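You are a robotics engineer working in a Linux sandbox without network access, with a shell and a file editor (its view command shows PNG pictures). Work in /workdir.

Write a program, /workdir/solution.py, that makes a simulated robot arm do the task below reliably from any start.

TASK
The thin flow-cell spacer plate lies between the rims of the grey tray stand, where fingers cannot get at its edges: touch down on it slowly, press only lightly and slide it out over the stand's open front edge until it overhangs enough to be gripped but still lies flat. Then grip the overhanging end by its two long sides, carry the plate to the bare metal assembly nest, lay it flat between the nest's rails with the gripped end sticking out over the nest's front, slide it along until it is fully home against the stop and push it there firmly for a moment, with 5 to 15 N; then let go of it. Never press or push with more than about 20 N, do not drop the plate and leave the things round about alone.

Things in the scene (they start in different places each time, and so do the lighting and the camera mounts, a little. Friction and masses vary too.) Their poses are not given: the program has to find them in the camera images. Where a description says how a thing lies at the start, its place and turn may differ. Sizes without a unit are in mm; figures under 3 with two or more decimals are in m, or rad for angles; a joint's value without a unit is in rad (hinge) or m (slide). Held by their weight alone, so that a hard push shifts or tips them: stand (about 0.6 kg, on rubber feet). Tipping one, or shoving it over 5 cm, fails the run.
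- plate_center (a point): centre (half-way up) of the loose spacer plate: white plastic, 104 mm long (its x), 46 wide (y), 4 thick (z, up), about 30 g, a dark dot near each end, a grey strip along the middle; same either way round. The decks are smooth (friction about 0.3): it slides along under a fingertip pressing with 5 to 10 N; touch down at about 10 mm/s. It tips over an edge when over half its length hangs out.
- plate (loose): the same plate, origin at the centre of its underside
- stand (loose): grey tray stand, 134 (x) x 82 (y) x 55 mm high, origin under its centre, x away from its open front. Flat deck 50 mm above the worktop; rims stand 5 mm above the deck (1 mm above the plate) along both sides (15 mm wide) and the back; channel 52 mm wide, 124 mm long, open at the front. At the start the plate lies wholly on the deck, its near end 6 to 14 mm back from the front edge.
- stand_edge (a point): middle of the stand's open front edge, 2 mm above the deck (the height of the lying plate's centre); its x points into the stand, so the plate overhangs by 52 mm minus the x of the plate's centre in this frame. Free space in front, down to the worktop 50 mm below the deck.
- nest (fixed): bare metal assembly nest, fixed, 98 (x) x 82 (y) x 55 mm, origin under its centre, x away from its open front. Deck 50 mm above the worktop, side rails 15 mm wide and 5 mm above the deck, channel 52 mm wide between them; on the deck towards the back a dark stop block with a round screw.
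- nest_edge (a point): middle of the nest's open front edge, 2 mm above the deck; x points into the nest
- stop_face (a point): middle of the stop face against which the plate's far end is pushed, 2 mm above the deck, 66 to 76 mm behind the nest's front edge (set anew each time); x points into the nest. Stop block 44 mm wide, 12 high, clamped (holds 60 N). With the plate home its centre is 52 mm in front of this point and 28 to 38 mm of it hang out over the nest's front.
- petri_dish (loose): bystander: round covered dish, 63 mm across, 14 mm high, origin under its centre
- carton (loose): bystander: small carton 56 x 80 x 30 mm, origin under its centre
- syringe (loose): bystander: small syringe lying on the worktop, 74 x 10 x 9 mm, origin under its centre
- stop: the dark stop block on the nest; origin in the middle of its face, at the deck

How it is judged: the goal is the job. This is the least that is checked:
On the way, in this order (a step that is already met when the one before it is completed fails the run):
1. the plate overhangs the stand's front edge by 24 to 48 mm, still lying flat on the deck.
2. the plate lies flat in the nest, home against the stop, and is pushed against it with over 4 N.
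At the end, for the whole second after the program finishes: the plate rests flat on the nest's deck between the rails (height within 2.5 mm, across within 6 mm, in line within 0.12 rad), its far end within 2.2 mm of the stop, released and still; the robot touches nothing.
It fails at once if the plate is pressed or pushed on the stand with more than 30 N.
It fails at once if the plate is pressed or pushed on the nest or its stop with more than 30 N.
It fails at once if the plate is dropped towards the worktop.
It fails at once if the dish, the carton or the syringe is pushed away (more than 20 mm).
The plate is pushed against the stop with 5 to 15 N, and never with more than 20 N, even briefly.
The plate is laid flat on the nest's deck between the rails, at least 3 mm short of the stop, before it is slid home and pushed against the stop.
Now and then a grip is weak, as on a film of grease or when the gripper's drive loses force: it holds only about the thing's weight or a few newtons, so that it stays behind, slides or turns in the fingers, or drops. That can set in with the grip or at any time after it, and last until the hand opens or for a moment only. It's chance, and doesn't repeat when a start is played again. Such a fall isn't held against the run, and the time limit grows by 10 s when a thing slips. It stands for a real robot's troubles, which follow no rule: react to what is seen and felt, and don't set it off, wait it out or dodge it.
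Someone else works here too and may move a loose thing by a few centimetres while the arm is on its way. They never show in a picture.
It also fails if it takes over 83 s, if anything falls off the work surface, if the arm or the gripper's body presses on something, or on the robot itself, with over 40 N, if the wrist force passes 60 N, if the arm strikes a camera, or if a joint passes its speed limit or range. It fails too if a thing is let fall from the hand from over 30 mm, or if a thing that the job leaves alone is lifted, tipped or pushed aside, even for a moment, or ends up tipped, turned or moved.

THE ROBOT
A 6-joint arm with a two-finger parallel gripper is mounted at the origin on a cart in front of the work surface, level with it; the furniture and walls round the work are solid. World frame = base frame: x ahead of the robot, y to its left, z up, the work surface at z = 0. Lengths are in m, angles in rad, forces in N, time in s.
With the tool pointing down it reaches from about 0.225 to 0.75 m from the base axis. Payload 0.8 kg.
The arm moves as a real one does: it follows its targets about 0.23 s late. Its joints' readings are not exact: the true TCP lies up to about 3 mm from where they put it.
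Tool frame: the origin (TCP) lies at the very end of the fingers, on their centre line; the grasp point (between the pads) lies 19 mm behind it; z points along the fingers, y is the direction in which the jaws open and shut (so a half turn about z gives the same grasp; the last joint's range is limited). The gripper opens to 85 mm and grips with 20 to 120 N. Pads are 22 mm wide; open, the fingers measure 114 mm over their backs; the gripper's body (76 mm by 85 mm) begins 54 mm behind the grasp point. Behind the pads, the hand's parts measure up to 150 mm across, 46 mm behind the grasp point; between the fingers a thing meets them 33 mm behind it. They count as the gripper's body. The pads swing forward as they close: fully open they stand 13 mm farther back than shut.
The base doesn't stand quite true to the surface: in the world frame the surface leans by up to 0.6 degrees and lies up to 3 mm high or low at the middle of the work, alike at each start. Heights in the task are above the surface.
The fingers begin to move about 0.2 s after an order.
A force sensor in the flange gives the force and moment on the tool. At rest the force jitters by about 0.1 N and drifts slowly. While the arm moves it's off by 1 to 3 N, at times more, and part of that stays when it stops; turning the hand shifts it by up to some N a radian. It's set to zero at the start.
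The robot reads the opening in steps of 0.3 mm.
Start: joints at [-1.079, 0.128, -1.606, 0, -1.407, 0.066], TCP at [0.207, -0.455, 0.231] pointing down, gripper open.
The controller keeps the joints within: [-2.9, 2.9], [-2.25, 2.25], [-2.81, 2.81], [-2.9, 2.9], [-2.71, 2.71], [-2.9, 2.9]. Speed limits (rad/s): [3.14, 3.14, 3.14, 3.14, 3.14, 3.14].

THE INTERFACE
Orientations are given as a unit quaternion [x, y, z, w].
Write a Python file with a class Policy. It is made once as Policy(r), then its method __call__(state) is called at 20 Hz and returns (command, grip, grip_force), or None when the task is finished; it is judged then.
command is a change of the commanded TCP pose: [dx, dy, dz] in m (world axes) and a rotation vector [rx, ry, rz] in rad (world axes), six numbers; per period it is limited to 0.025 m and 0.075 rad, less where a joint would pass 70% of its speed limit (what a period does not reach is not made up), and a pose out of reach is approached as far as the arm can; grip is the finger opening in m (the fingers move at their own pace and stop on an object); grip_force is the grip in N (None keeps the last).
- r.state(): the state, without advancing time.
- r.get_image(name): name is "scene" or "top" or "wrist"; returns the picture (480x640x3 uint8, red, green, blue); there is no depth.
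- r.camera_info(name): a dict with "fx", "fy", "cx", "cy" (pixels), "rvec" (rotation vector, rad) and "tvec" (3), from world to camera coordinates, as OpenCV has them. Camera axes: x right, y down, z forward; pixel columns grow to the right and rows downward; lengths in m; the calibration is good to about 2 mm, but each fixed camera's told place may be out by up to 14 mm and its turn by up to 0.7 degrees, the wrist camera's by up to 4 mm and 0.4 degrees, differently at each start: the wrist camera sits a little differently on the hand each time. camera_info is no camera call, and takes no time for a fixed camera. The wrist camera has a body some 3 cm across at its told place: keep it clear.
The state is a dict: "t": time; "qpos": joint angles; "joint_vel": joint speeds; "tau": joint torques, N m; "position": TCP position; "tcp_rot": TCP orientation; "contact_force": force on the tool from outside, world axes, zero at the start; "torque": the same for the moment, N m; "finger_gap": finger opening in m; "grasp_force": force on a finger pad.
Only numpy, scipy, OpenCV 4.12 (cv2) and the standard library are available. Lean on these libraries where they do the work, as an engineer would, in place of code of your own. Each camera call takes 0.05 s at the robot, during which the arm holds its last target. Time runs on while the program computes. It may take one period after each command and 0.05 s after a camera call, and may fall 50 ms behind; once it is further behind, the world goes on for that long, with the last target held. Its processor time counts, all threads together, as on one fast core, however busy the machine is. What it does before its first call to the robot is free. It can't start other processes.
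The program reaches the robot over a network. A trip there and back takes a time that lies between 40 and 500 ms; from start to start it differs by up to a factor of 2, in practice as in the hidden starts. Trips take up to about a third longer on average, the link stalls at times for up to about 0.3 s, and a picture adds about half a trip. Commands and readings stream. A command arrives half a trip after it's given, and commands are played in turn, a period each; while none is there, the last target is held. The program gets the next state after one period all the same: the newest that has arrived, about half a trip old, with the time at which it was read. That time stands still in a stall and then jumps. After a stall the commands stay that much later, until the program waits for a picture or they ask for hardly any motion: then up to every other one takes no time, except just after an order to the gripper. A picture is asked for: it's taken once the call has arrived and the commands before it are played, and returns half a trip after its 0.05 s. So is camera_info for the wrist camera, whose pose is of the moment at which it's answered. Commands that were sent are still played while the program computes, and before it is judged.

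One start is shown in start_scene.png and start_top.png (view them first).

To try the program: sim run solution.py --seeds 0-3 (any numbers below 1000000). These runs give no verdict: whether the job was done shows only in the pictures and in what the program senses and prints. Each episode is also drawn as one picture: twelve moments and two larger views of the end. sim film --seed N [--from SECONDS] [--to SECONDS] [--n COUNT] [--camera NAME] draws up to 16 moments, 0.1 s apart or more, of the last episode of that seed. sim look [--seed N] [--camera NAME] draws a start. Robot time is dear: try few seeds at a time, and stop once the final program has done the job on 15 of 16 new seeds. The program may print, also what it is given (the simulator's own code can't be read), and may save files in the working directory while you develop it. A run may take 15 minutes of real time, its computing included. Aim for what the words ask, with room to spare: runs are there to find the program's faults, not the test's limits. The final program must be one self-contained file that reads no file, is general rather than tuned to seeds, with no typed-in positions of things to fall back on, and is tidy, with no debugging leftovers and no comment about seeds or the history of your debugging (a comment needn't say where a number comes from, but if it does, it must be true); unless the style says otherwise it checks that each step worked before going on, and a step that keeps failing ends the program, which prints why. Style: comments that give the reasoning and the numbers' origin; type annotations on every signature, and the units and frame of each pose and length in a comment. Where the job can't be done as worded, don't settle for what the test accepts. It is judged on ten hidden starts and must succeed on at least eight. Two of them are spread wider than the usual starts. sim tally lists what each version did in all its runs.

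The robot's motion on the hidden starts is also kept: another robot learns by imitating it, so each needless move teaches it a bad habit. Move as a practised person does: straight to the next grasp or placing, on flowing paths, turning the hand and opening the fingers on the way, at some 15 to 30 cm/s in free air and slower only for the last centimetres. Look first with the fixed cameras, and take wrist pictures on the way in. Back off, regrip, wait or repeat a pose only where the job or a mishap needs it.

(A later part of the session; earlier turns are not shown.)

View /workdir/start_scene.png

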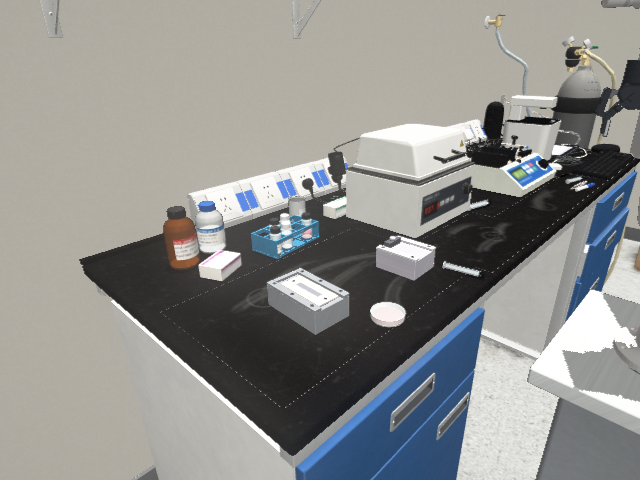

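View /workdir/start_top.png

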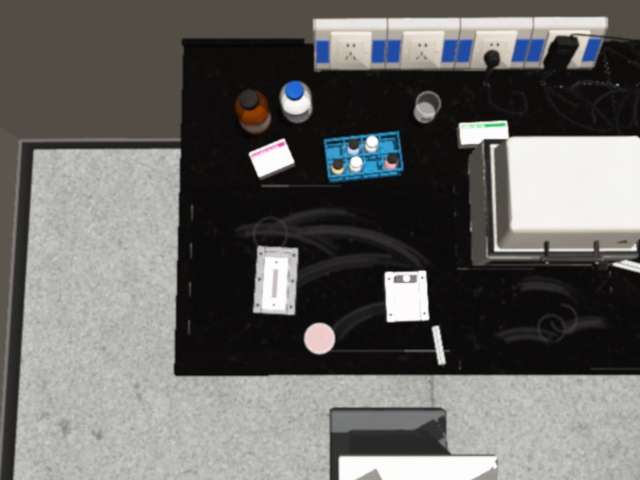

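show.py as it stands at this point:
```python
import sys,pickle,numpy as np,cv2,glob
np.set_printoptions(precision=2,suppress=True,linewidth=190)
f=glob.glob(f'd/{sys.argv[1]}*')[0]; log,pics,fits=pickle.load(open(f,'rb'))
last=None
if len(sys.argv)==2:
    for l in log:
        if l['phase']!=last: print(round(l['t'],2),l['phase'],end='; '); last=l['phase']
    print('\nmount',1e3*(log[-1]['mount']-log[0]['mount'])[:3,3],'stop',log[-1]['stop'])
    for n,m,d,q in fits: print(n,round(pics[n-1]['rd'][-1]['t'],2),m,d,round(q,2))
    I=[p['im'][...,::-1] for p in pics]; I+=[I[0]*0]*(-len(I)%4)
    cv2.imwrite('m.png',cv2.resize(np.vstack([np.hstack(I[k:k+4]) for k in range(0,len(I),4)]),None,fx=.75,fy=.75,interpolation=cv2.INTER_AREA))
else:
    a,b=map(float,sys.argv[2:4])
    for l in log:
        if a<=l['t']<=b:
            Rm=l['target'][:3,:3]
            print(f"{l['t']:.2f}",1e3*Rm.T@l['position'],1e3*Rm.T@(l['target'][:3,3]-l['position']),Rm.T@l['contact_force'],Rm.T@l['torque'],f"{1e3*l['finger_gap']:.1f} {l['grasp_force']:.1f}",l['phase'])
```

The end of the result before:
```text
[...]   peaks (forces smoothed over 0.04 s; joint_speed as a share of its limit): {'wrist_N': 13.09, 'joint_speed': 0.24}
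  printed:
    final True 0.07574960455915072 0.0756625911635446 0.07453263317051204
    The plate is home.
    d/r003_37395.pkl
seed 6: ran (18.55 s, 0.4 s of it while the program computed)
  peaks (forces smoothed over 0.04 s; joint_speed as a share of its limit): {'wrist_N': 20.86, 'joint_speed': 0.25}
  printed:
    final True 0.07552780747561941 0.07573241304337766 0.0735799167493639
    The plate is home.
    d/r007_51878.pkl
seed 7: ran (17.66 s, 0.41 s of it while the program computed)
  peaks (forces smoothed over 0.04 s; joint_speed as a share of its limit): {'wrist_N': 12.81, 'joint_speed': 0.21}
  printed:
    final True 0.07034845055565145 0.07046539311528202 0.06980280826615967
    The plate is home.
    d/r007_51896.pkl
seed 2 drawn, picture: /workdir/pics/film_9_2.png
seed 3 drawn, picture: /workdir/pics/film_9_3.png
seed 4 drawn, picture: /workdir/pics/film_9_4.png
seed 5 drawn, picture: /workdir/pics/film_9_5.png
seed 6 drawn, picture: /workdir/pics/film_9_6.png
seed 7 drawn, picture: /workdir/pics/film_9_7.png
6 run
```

```bash
cd /workdir; cat > summ.py <<'E'
import sys,pickle,numpy as np,glob
np.set_printoptions(precision=1,suppress=True,linewidth=200)
for f in sorted(sum([glob.glob(f'd/{a}*') for a in sys.argv[1:]],[])):
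    log,pics,fits=pickle.load(open(f,'rb'))
    F=np.array([l['contact_force'] for l in log]); ph=np.array([l['phase'] for l in log]); t=np.array([l['t'] for l in log])
    def idx(p): return np.flatnonzero([p in x for x in ph])
    try:
        i=idx('press_on_plate/touch_down'); f0=np.median(F[i[-8:-2]],0); s=np.flatnonzero(ph=='slide_out')
        j=idx('lay/touch_down'); f1=np.median(F[j[-8:-2]],0); p=idx('push_home'); x=log[-1]['nest'][:3,0]
        g=idx('grip/fingers')
        print(f[2:-4],'mount',1e3*(log[-1]['mount']-log[0]['mount'])[:3,3],'touch %.1fs peak %.1f slide %.1f..%.1f'%(t[i[-1]]-t[i[0]],(F[s,2]-f0[2]).max(),(F[s[14:],2]-f0[2]).min(),(F[s[14:],2]-f0[2]).max()),
          'grip',F[g[-1]]-F[g[3]],'lay %.1fs Fz %.1f'%(t[j[-1]]-t[j[0]],(F[p[:8],2]-f1[2]).max()),'push %.1fs %.1f Fz %.1f Fy %.1f'%(t[p[-1]]-t[p[0]],(-(F[p]-f1)@x).max(),(F[p,2]-f1[2]).max(),abs((F[p]-f1)@log[-1]['nest'][:3,1]).max()),'pic',np.round([1e3*(q['rd'][-1]['t']-q['rd'][-2]['t']) for q in pics[1:]]).max(), 'maxdt',np.diff(t).max().round(2))
    except Exception as e: print(f,e)
    best={}
    for n,m,d,q in fits: best[n,m]=max(best.get((n,m),(0,0)),(q,d[2]))
    print('     ',' '.join(f'{n}{m[:3]}:{q:.2f}/{z:.1f}' for (n,m),(q,z) in best.items()))
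E
python3 summ.py r003 r007; python3 show.py r007_51878 | head -3
```

```text
r003_37325 mount [ 0.7 -0.1 -1.9] touch 1.2s peak 10.1 slide 4.2..5.4 grip [-1.2 -0.1  2.9] lay 1.4s Fz 5.5 push 2.1s 12.0 Fz 5.5 Fy 2.2 pic 142.0 maxdt 0.38
      1sta:0.99/0.0 1nes:0.76/0.0 1sto:0.87/0.0 2tip:1.00/148.2 2sta:0.88/3.9 2pla:0.91/55.4 3sta:0.90/4.2 4sta:0.70/2.7 4pla:0.95/52.7 5pla:0.80/65.3 6pla:0.78/84.5 7pla:0.83/68.6 7nes:0.50/3.2 8nes:0.79/0.4 8pla:0.94/49.6
r003_37332 mount [7.6 0.  1.9] touch 0.7s peak 9.3 slide 4.9..6.3 grip [-1.  -0.5  4.1] lay 1.0s Fz 5.3 push 2.2s 13.3 Fz 7.8 Fy 1.0 pic 267.0 maxdt 0.43
      1sta:0.98/0.0 1nes:0.87/0.0 1sto:0.80/0.0 2tip:0.72/153.5 2sta:0.90/-1.4 2pla:0.88/49.0 3sta:0.91/-1.4 4sta:0.72/2.9 4pla:1.00/53.1 5pla:0.90/72.8 6pla:0.91/83.6 7pla:0.78/68.6 7nes:0.73/3.3 8nes:0.82/2.8 8pla:0.95/53.0
r003_37352 mount [ 3.9 -0.4  4.2] touch 0.7s peak 8.1 slide 4.6..5.7 grip [-0.9 -0.3  4.3] lay 1.0s Fz 5.5 push 2.3s 12.6 Fz 7.4 Fy 1.0 pic 317.0 maxdt 0.43
      1sta:1.00/0.0 1nes:0.95/0.0 1sto:0.92/0.0 2tip:0.82/143.7 2sta:0.89/-3.0 2pla:0.89/47.3 3sta:0.88/-2.0 4sta:0.68/2.3 4pla:0.96/52.1 5pla:0.82/63.7 6pla:0.85/83.2 7pla:0.77/68.8 7nes:0.68/3.2 8nes:0.81/3.9 8pla:0.97/52.9
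r003_37395 mount [1.6 0.5 3. ] touch 0.8s peak 10.1 slide 3.9..5.5 grip [-1.8  0.4  4.8] lay 1.0s Fz 4.8 push 2.2s 11.8 Fz 6.2 Fy 2.0 pic 225.0 maxdt 0.38
      1sta:1.00/0.0 1nes:0.87/0.0 1sto:0.90/0.0 2tip:0.47/142.2 2sta:0.89/1.4 2pla:0.90/52.3 3sta:0.88/0.5 4sta:0.70/4.0 4pla:0.98/54.2 5pla:0.89/65.9 6pla:0.84/85.8 7pla:0.65/69.6 7nes:0.73/2.6 8nes:0.80/1.7 8pla:0.78/50.2
r007_51878 mount [ 6.2  0.6 -0.9] touch 1.0s peak 9.4 slide 4.8..6.3 grip [-1.5  0.6  5.3] lay 1.1s Fz 5.7 push 2.5s 16.7 Fz 13.3 Fy 1.1 pic 283.0 maxdt 0.39
      1sta:1.00/0.0 1nes:0.75/0.0 1sto:0.88/0.0 2tip:0.76/150.5 2sta:0.87/6.7 2pla:0.87/56.7 3sta:0.86/2.1 4sta:0.70/3.9 4pla:1.00/54.1 5pla:0.87/71.0 6pla:0.89/84.3 7pla:0.60/70.4 7nes:0.72/4.0 8nes:0.80/8.4 8pla:0.77/58.1
r007_51896 mount [ 6.5 -1.9  0.3] touch 0.9s peak 9.3 slide 3.7..6.2 grip [-1.3  0.1  5.2] lay 1.0s Fz 4.5 push 2.2s 12.1 Fz 5.8 Fy 2.0 pic 258.0 maxdt 0.39
      1sta:1.00/0.0 1nes:0.78/0.0 1sto:0.80/0.0 2tip:0.74/150.3 2sta:0.87/4.3 2pla:0.74/54.6 3sta:0.87/1.3 4sta:0.68/3.7 4pla:1.00/54.1 5pla:0.89/66.0 6pla:0.82/85.4 7pla:0.78/69.7 7nes:0.70/2.2 8nes:0.76/2.3 8pla:0.99/52.2
0.03 approach_stand/glide; 2.99 approach_stand/arrive; 3.84 slide_out/press_on_plate/arrive; 4.84 slide_out/press_on_plate/glide; 5.16 slide_out/press_on_plate/touch_down; 6.21 slide_out/press_on_plate; 6.26 slide_out; 7.51 slide_out/glide; 7.65 slide_out/arrive; 8.3 grip/arrive; 8.98 grip/fingers; 9.49 carry/arrive; 9.88 carry/glide; 10.66 carry/arrive; 11.38 lay/arrive; 11.93 lay/glide; 12.08 lay/touch_down; 13.18 lay; 13.24 push_home; 15.83 let_go/fingers; 16.33 let_go/arrive; 16.98 ; 
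mount [ 6.16  0.6  -0.86] stop 0.0735799167493639
1 0.03 stand [532.33 260.07   0.    -3.32  -0.     0.  ] 1.0
```

```bash
cd /workdir; python3 show.py r007_51878 12.9 17.3; python3 - <<'E'
import pickle,glob,cv2,numpy as np
np.set_printoptions(precision=3,suppress=True,linewidth=200)
O=[]
for f in sorted(glob.glob('d/r00[237]*')):
    log,pics,fits=pickle.load(open(f,'rb'))
    O.append(cv2.resize(pics[1]['im'][280:400,240:350,::-1],None,fx=4,fy=4))
    print(f,np.array([q['rd'][-1]['t']-q['rd'][-2]['t'] for q in pics[1:]]),pics[1]['info']['fx'],pics[1]['info']['cy'],pics[1]['mount'][:3,3], np.sort(np.diff([l['t'] for l in log]))[-12:])
O.append(O[0]*0)
cv2.imwrite('m.png',np.vstack([np.hstack(O[:4]),np.hstack(O[4:])]))
E
```

View /workdir/m.png

```text
12.94 [510.75 125.31  43.85] [-0.24  0.28 -2.33] [-3.07 -0.67  0.11] [-0.03  0.13 -0.07] 44.4 40.9 lay/touch_down
12.99 [510.73 125.29  43.59] [-0.22  0.3  -2.31] [-3.08 -0.64 -0.04] [-0.01  0.1  -0.06] 44.4 40.9 lay/touch_down
13.03 [510.74 125.3   43.39] [-0.23  0.29 -2.36] [-3.34 -0.71 -0.37] [-0.02  0.1  -0.07] 44.4 40.9 lay/touch_down
13.08 [510.73 125.3   43.14] [-0.22  0.29 -2.36] [-2.69 -1.1  -0.25] [-0.04  0.1  -0.06] 44.4 40.9 lay/touch_down
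13.13 [510.71 125.3   42.93] [-0.2   0.29 -2.4 ] [-3.54 -0.62  1.7 ] [-0.05  0.18 -0.07] 44.4 41.0 lay/touch_down
13.18 [510.75 125.28  42.86] [-0.24  0.31 -0.54] [-3.98 -0.86  2.7 ] [-0.02  0.22 -0.08] 44.4 41.1 lay
13.24 [510.88 125.31  42.77] [-0.01  0.28 -0.43] [-4.28 -0.99  3.66] [-0.07  0.28 -0.06] 44.4 41.2 push_home
13.29 [510.94 125.3   42.65] [ 0.28  0.29 -0.26] [-4.86 -1.09  4.93] [-0.09  0.36 -0.06] 44.4 41.3 push_home
13.34 [510.98 125.32  42.56] [ 0.58  0.28 -0.11] [-4.79 -1.19  5.66] [-0.09  0.4  -0.07] 44.4 41.3 push_home
13.38 [510.98 125.32  42.56] [ 0.9   0.29 -0.05] [-5.19 -1.19  5.7 ] [-0.1   0.4  -0.08] 44.4 41.3 push_home
13.44 [510.98 125.33  42.56] [1.23 0.27 0.02] [-5.31 -1.17  5.81] [-0.11  0.4  -0.06] 44.4 41.3 push_home
13.49 [510.98 125.31  42.55] [1.54 0.3  0.1 ] [-5.02 -1.24  5.67] [-0.09  0.41 -0.07] 44.4 41.3 push_home
13.54 [510.99 125.33  42.6 ] [1.86 0.28 0.11] [-5.08 -1.24  5.73] [-0.09  0.36 -0.07] 44.4 41.3 push_home
13.59 [511.01 125.32  42.65] [2.16 0.29 0.14] [-5.05 -1.14  5.23] [-0.11  0.36 -0.07] 44.4 41.3 push_home
13.64 [511.16 125.36  42.68] [2.36 0.25 0.15] [-4.38 -1.53  4.51] [-0.12  0.32 -0.07] 44.4 41.2 push_home
13.68 [511.39 125.44  42.72] [2.47 0.18 0.16] [-4.59 -1.89  4.16] [-0.13  0.3  -0.09] 44.4 41.2 push_home
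13.74 [511.77 125.55  42.81] [2.45 0.07 0.1 ] [-4.   -1.45  3.48] [-0.12  0.26 -0.06] 44.4 41.2 push_home
13.79 [512.09 125.65  42.84] [ 2.49 -0.02  0.09] [-4.19 -1.69  3.29] [-0.09  0.25 -0.07] 44.4 41.1 push_home
13.83 [512.37 125.76  42.89] [ 2.57 -0.12  0.06] [-4.25 -1.53  2.9 ] [-0.09  0.23 -0.08] 44.4 41.1 push_home
13.89 [512.78 125.78  42.93] [ 2.53 -0.15  0.03] [-3.66 -1.07  2.28] [-0.04  0.22 -0.07] 44.4 41.1 push_home
13.93 [513.11 125.8   43.  ] [ 2.58 -0.16 -0.03] [-3.95 -1.04  1.36] [-0.02  0.19 -0.07] 44.4 41.0 push_home
13.98 [513.49 125.71  43.02] [ 2.58 -0.07 -0.07] [-3.9  -0.63  1.07] [-0.02  0.17 -0.07] 44.4 41.0 push_home
14.03 [513.85 125.63  43.04] [ 2.59  0.02 -0.1 ] [-3.73 -0.95  0.84] [-0.02  0.14 -0.07] 44.4 41.0 push_home
14.09 [514.3  125.51  43.08] [ 2.52  0.14 -0.16] [-3.56 -0.63  0.04] [-0.01  0.14 -0.09] 44.4 40.9 push_home
14.14 [514.66 125.43  43.1 ] [ 2.55  0.23 -0.19] [-3.41 -0.89 -0.  ] [-0.03  0.11 -0.08] 44.4 40.9 push_home
14.19 [515.06 125.36  43.15] [ 2.54  0.3  -0.26] [-3.44 -0.49 -0.32] [-0.02  0.1  -0.09] 44.4 40.9 push_home
14.24 [515.45 125.29  43.18] [ 2.55  0.37 -0.31] [-3.33 -0.8  -0.07] [-0.01  0.11 -0.08] 44.4 40.9 push_home
14.29 [515.87 125.27  43.25] [ 2.51  0.39 -0.41] [-3.51 -0.54 -0.09] [ 0.    0.11 -0.08] 44.4 40.9 push_home
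14.34 [516.28 125.24  43.3 ] [ 2.5   0.43 -0.48] [-3.14 -0.27  0.16] [-0.02  0.11 -0.09] 44.4 40.9 push_home
14.39 [516.7  125.27  43.36] [ 2.48  0.41 -0.55] [-3.43 -0.44 -0.1 ] [-0.01  0.11 -0.09] 44.4 40.9 push_home
14.43 [517.05 125.25  43.38] [ 2.53  0.43 -0.59] [-3.34 -0.17 -0.28] [-0.    0.11 -0.08] 44.4 40.9 push_home
14.49 [517.52 125.26  43.42] [ 2.45  0.42 -0.65] [-3.24 -0.55  0.38] [-0.01  0.12 -0.09] 44.4 40.9 push_home
14.53 [517.87 125.29  43.44] [ 2.49  0.4  -0.69] [-3.77 -0.86 -0.05] [-0.02  0.11 -0.09] 44.4 40.9 push_home
14.58 [518.23 125.26  43.39] [ 2.51  0.43 -0.66] [-3.4  -0.56 -0.02] [-0.01  0.13 -0.09] 44.4 40.9 push_home
14.59 [518.31 125.28  43.41] [ 2.83  0.42 -0.7 ] [-3.44 -0.31  0.17] [-0.02  0.12 -0.1 ] 44.4 40.9 push_home
14.59 [518.31 125.28  43.41] [ 3.22  0.42 -0.72] [-3.44 -0.31  0.17] [-0.02  0.12 -0.1 ] 44.4 40.9 push_home
14.59 [518.31 125.28  43.41] [ 3.62  0.42 -0.74] [-3.44 -0.31  0.17] [-0.02  0.12 -0.1 ] 44.4 40.9 push_home
14.59 [518.31 125.28  43.41] [ 4.01  0.43 -0.76] [-3.44 -0.31  0.17] [-0.02  0.12 -0.1 ] 44.4 40.9 push_home
14.83 [520.04 125.32  43.38] [ 2.67  0.39 -0.74] [-3.34 -1.16  0.07] [-0.03  0.12 -0.07] 44.4 40.9 push_home
14.89 [520.22 125.3   43.35] [ 2.87  0.42 -0.73] [-3.74 -0.59  0.39] [-0.03  0.12 -0.09] 44.4 40.9 push_home
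14.94 [520.35 125.3   43.36] [ 3.13  0.42 -0.76] [-3.47 -0.4   0.14] [-0.02  0.13 -0.09] 44.4 40.9 push_home
14.99 [520.47 125.31  43.35] [ 3.4   0.41 -0.77] [-3.6  -0.51  0.33] [-0.02  0.12 -0.08] 44.4 40.9 push_home
15.04 [520.51 125.31  43.32] [ 3.72  0.41 -0.76] [-4.34 -0.63  0.34] [-0.03  0.24 -0.09] 44.4 40.9 push_home
15.09 [520.5  125.31  43.22] [ 4.08  0.42 -0.68] [-4.8  -0.83  0.63] [-0.03  0.38 -0.09] 44.4 40.9 push_home
15.13 [520.54 125.3   43.13] [ 4.37  0.43 -0.6 ] [-5.26 -0.25  0.53] [-0.01  0.51 -0.09] 44.4 40.9 push_home
15.19 [520.55 125.32  43.09] [ 4.64  0.41 -0.57] [-7.39 -0.82  2.55] [-0.03  0.86 -0.08] 44.4 41.1 push_home
15.23 [520.55 125.31  43.06] [ 4.84  0.43 -0.51] [-8.92 -1.08  4.31] [-0.05  1.13 -0.11] 44.4 41.2 push_home
15.29 [520.58 125.33  43.08] [ 4.95  0.41 -0.48] [-10.98  -1.06   5.68] [-0.07  1.45 -0.08] 44.4 41.3 push_home
15.33 [520.55 125.32  43.04] [ 5.04  0.42 -0.37] [-12.1   -1.17   6.37] [-0.06  1.64 -0.09] 44.4 41.4 push_home
15.38 [520.56 125.33  43.04] [ 5.05  0.41 -0.27] [-13.18  -0.59   7.51] [-0.08  1.85 -0.1 ] 44.4 41.5 push_home
15.43 [520.56 125.32  43.02] [ 5.02  0.41 -0.15] [-14.46  -0.64   8.64] [-0.08  2.09 -0.09] 44.4 41.5 push_home
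15.49 [520.58 125.32  43.03] [ 4.93  0.42 -0.03] [-15.72  -1.26   9.74] [-0.09  2.34 -0.1 ] 44.4 41.6 push_home
15.54 [520.57 125.32  42.99] [4.81 0.42 0.16] [-17.11  -1.28  11.13] [-0.09  2.56 -0.1 ] 44.4 41.7 push_home
15.59 [520.56 125.31  42.97] [4.64 0.42 0.35] [-18.24  -1.38  11.95] [-0.1   2.75 -0.1 ] 44.4 41.8 push_home
15.64 [520.55 125.31  42.96] [4.43 0.42 0.55] [-19.43  -1.36  12.84] [-0.11  2.91 -0.11] 44.4 41.9 push_home
15.69 [520.56 125.32  42.97] [4.16 0.41 0.74] [-19.76  -1.43  13.44] [-0.11  3.04 -0.1 ] 44.4 41.9 push_home
15.74 [520.58 125.33  42.97] [3.88 0.4  0.94] [-20.    -1.19  13.4 ] [-0.11  3.1  -0.13] 44.4 41.9 push_home
15.78 [520.57 125.32  42.96] [0.7  0.37 0.96] [-19.92  -1.18  12.41] [-0.1   3.12 -0.11] 44.4 41.9 push_home
15.83 [520.58 125.32  43.01] [0.69 0.38 0.91] [-19.97  -1.52  11.92] [-0.1   3.08 -0.11] 44.4 41.8 let_go/fingers
15.89 [520.56 125.31  42.98] [0.71 0.39 0.94] [-19.76  -1.08  11.69] [-0.1   3.02 -0.11] 44.4 41.8 let_go/fingers
15.94 [520.55 125.32  42.99] [0.72 0.37 0.93] [-19.43  -0.9   11.47] [-0.08  2.96 -0.12] 44.4 41.8 let_go/fingers
15.99 [520.55 125.31  42.97] [0.72 0.39 0.95] [-19.01  -1.    11.19] [-0.06  2.93 -0.11] 44.4 41.8 let_go/fingers
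16.04 [520.53 125.32  43.  ] [0.73 0.37 0.91] [-18.03  -0.93   8.49] [-0.05  2.75 -0.11] 44.4 41.5 let_go/fingers
16.08 [520.52 125.31  43.06] [0.75 0.38 0.86] [-14.5   -0.04   5.24] [ 0.09  2.08 -0.1 ] 44.4 41.3 let_go/fingers
16.13 [520.5  125.31  43.05] [0.77 0.39 0.87] [-12.85   0.3    3.54] [ 0.16  1.7  -0.09] 44.4 41.1 let_go/fingers
16.18 [520.52 125.28  43.11] [0.75 0.41 0.81] [-10.22   0.18   1.38] [ 0.13  1.32 -0.05] 44.4 41.0 let_go/fingers
16.23 [520.76 125.27  43.22] [0.51 0.42 0.7 ] [-2.89 -1.   -0.03] [-0.05  0.09 -0.07] 47.1 0.0 let_go/fingers
16.29 [521.45 125.03  43.51] [-0.18  0.67  0.41] [-6.89 -3.28 -0.88] [-0.38  0.75  0.03] 55.2 1.7 let_go/fingers
16.33 [521.46 124.94  43.65] [-0.18  0.75  3.27] [-6.09 -2.07 -0.76] [-0.29  0.61  0.  ] 61.3 1.3 let_go/arrive
16.38 [521.42 124.97  43.89] [-0.12  0.72  9.03] [-5.84 -1.67 -0.6 ] [-0.22  0.58 -0.  ] 65.8 1.3 let_go/arrive
16.44 [521.44 125.    44.03] [-0.11  0.69 17.89] [-5.92 -1.02 -1.06] [-0.12  0.59  0.02] 66.0 1.3 let_go/arrive
16.49 [521.44 125.01  44.12] [-0.08  0.67 26.8 ] [-5.85 -0.83 -1.08] [-0.09  0.57  0.02] 66.0 1.3 let_go/arrive
16.54 [521.43 124.99  44.19] [-0.03  0.69 35.73] [-5.66 -0.97 -1.37] [-0.08  0.58  0.01] 66.0 1.3 let_go/arrive
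16.58 [521.44 125.02  44.29] [-0.01  0.66 44.63] [-5.87 -0.49 -1.46] [-0.07  0.57  0.01] 66.0 1.3 let_go/arrive
16.63 [521.47 125.03  44.66] [-0.01  0.65 52.16] [-6.04 -1.19 -2.34] [-0.1   0.71  0.06] 66.0 1.7 let_go/arrive
16.69 [521.39 125.02  46.24] [ 0.09  0.65 57.12] [-2.97 -1.21 -1.67] [-0.02  0.2  -0.04] 66.0 0.3 let_go/arrive
16.74 [521.5  125.04  49.67] [ 0.    0.63 58.83] [-2.51 -1.37 -1.2 ] [-0.02  0.08 -0.04] 66.0 0.0 let_go/arrive
16.78 [521.6  125.05  54.04] [-0.09  0.62 58.14] [-2.95 -1.07 -1.4 ] [-0.02  0.1  -0.08] 66.0 0.0 let_go/arrive
16.84 [521.85 125.14  61.79] [-0.33  0.53 52.13] [-3.15 -0.33 -0.54] [-0.02  0.09 -0.08] 66.0 0.0 let_go/arrive
16.88 [522.12 125.28  68.09] [-0.6   0.39 45.83] [-3.11 -0.12 -0.04] [ 0.01  0.08 -0.08] 66.0 0.0 let_go/arrive
16.94 [522.42 125.42  77.28] [-0.9   0.25 36.64] [-3.05 -0.72  1.  ] [ 0.    0.09 -0.09] 66.0 0.0 let_go/arrive
16.98 [522.65 125.53  83.78] [-1.13  0.14 30.14] [-3.45 -1.17 -0.31] [ 0.01  0.09 -0.09] 66.0 0.0 
d/r002_67884.pkl [0.133 0.142 0.142 0.133 0.133 0.142 0.15 ] 491.0746586907955 234.76262708138984 [ 0.077 -0.005  0.142] [0.058 0.058 0.058 0.075 0.083 0.175 0.183 0.192 0.192 0.233 0.242 0.417]
d/r003_37325.pkl [0.117 0.117 0.108 0.133 0.125 0.108 0.142] 491.0746586907955 234.76262708138984 [ 0.077 -0.005  0.142] [0.058 0.058 0.1   0.1   0.108 0.158 0.175 0.175 0.183 0.225 0.225 0.383]
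d/r003_37332.pkl [0.183 0.183 0.175 0.208 0.175 0.175 0.267] 491.0746586907955 234.76262708138984 [ 0.077 -0.005  0.142] [0.058 0.067 0.067 0.142 0.175 0.225 0.225 0.225 0.25  0.283 0.292 0.433]
d/r003_37352.pkl [0.317 0.117 0.133 0.125 0.117 0.117 0.225] 491.0746586907955 234.76262708138984 [ 0.077 -0.005  0.142] [0.058 0.058 0.058 0.133 0.167 0.167 0.167 0.183 0.242 0.25  0.383 0.433]
d/r003_37395.pkl [0.142 0.133 0.133 0.133 0.125 0.133 0.225] 491.0746586907955 234.76262708138984 [ 0.077 -0.005  0.142] [0.058 0.058 0.058 0.075 0.15  0.175 0.183 0.183 0.242 0.25  0.267 0.383]
d/r007_51878.pkl [0.283 0.117 0.133 0.125 0.125 0.125 0.25 ] 491.0746586907955 234.76262708138984 [ 0.077 -0.005  0.142] [0.067 0.075 0.167 0.167 0.175 0.183 0.242 0.242 0.25  0.25  0.367 0.392]
d/r007_51896.pkl [0.258 0.117 0.133 0.133 0.125 0.125 0.167] 491.0746586907955 234.76262708138984 [ 0.077 -0.005  0.142] [0.058 0.1   0.1   0.158 0.167 0.175 0.183 0.183 0.233 0.308 0.367 0.392]
```

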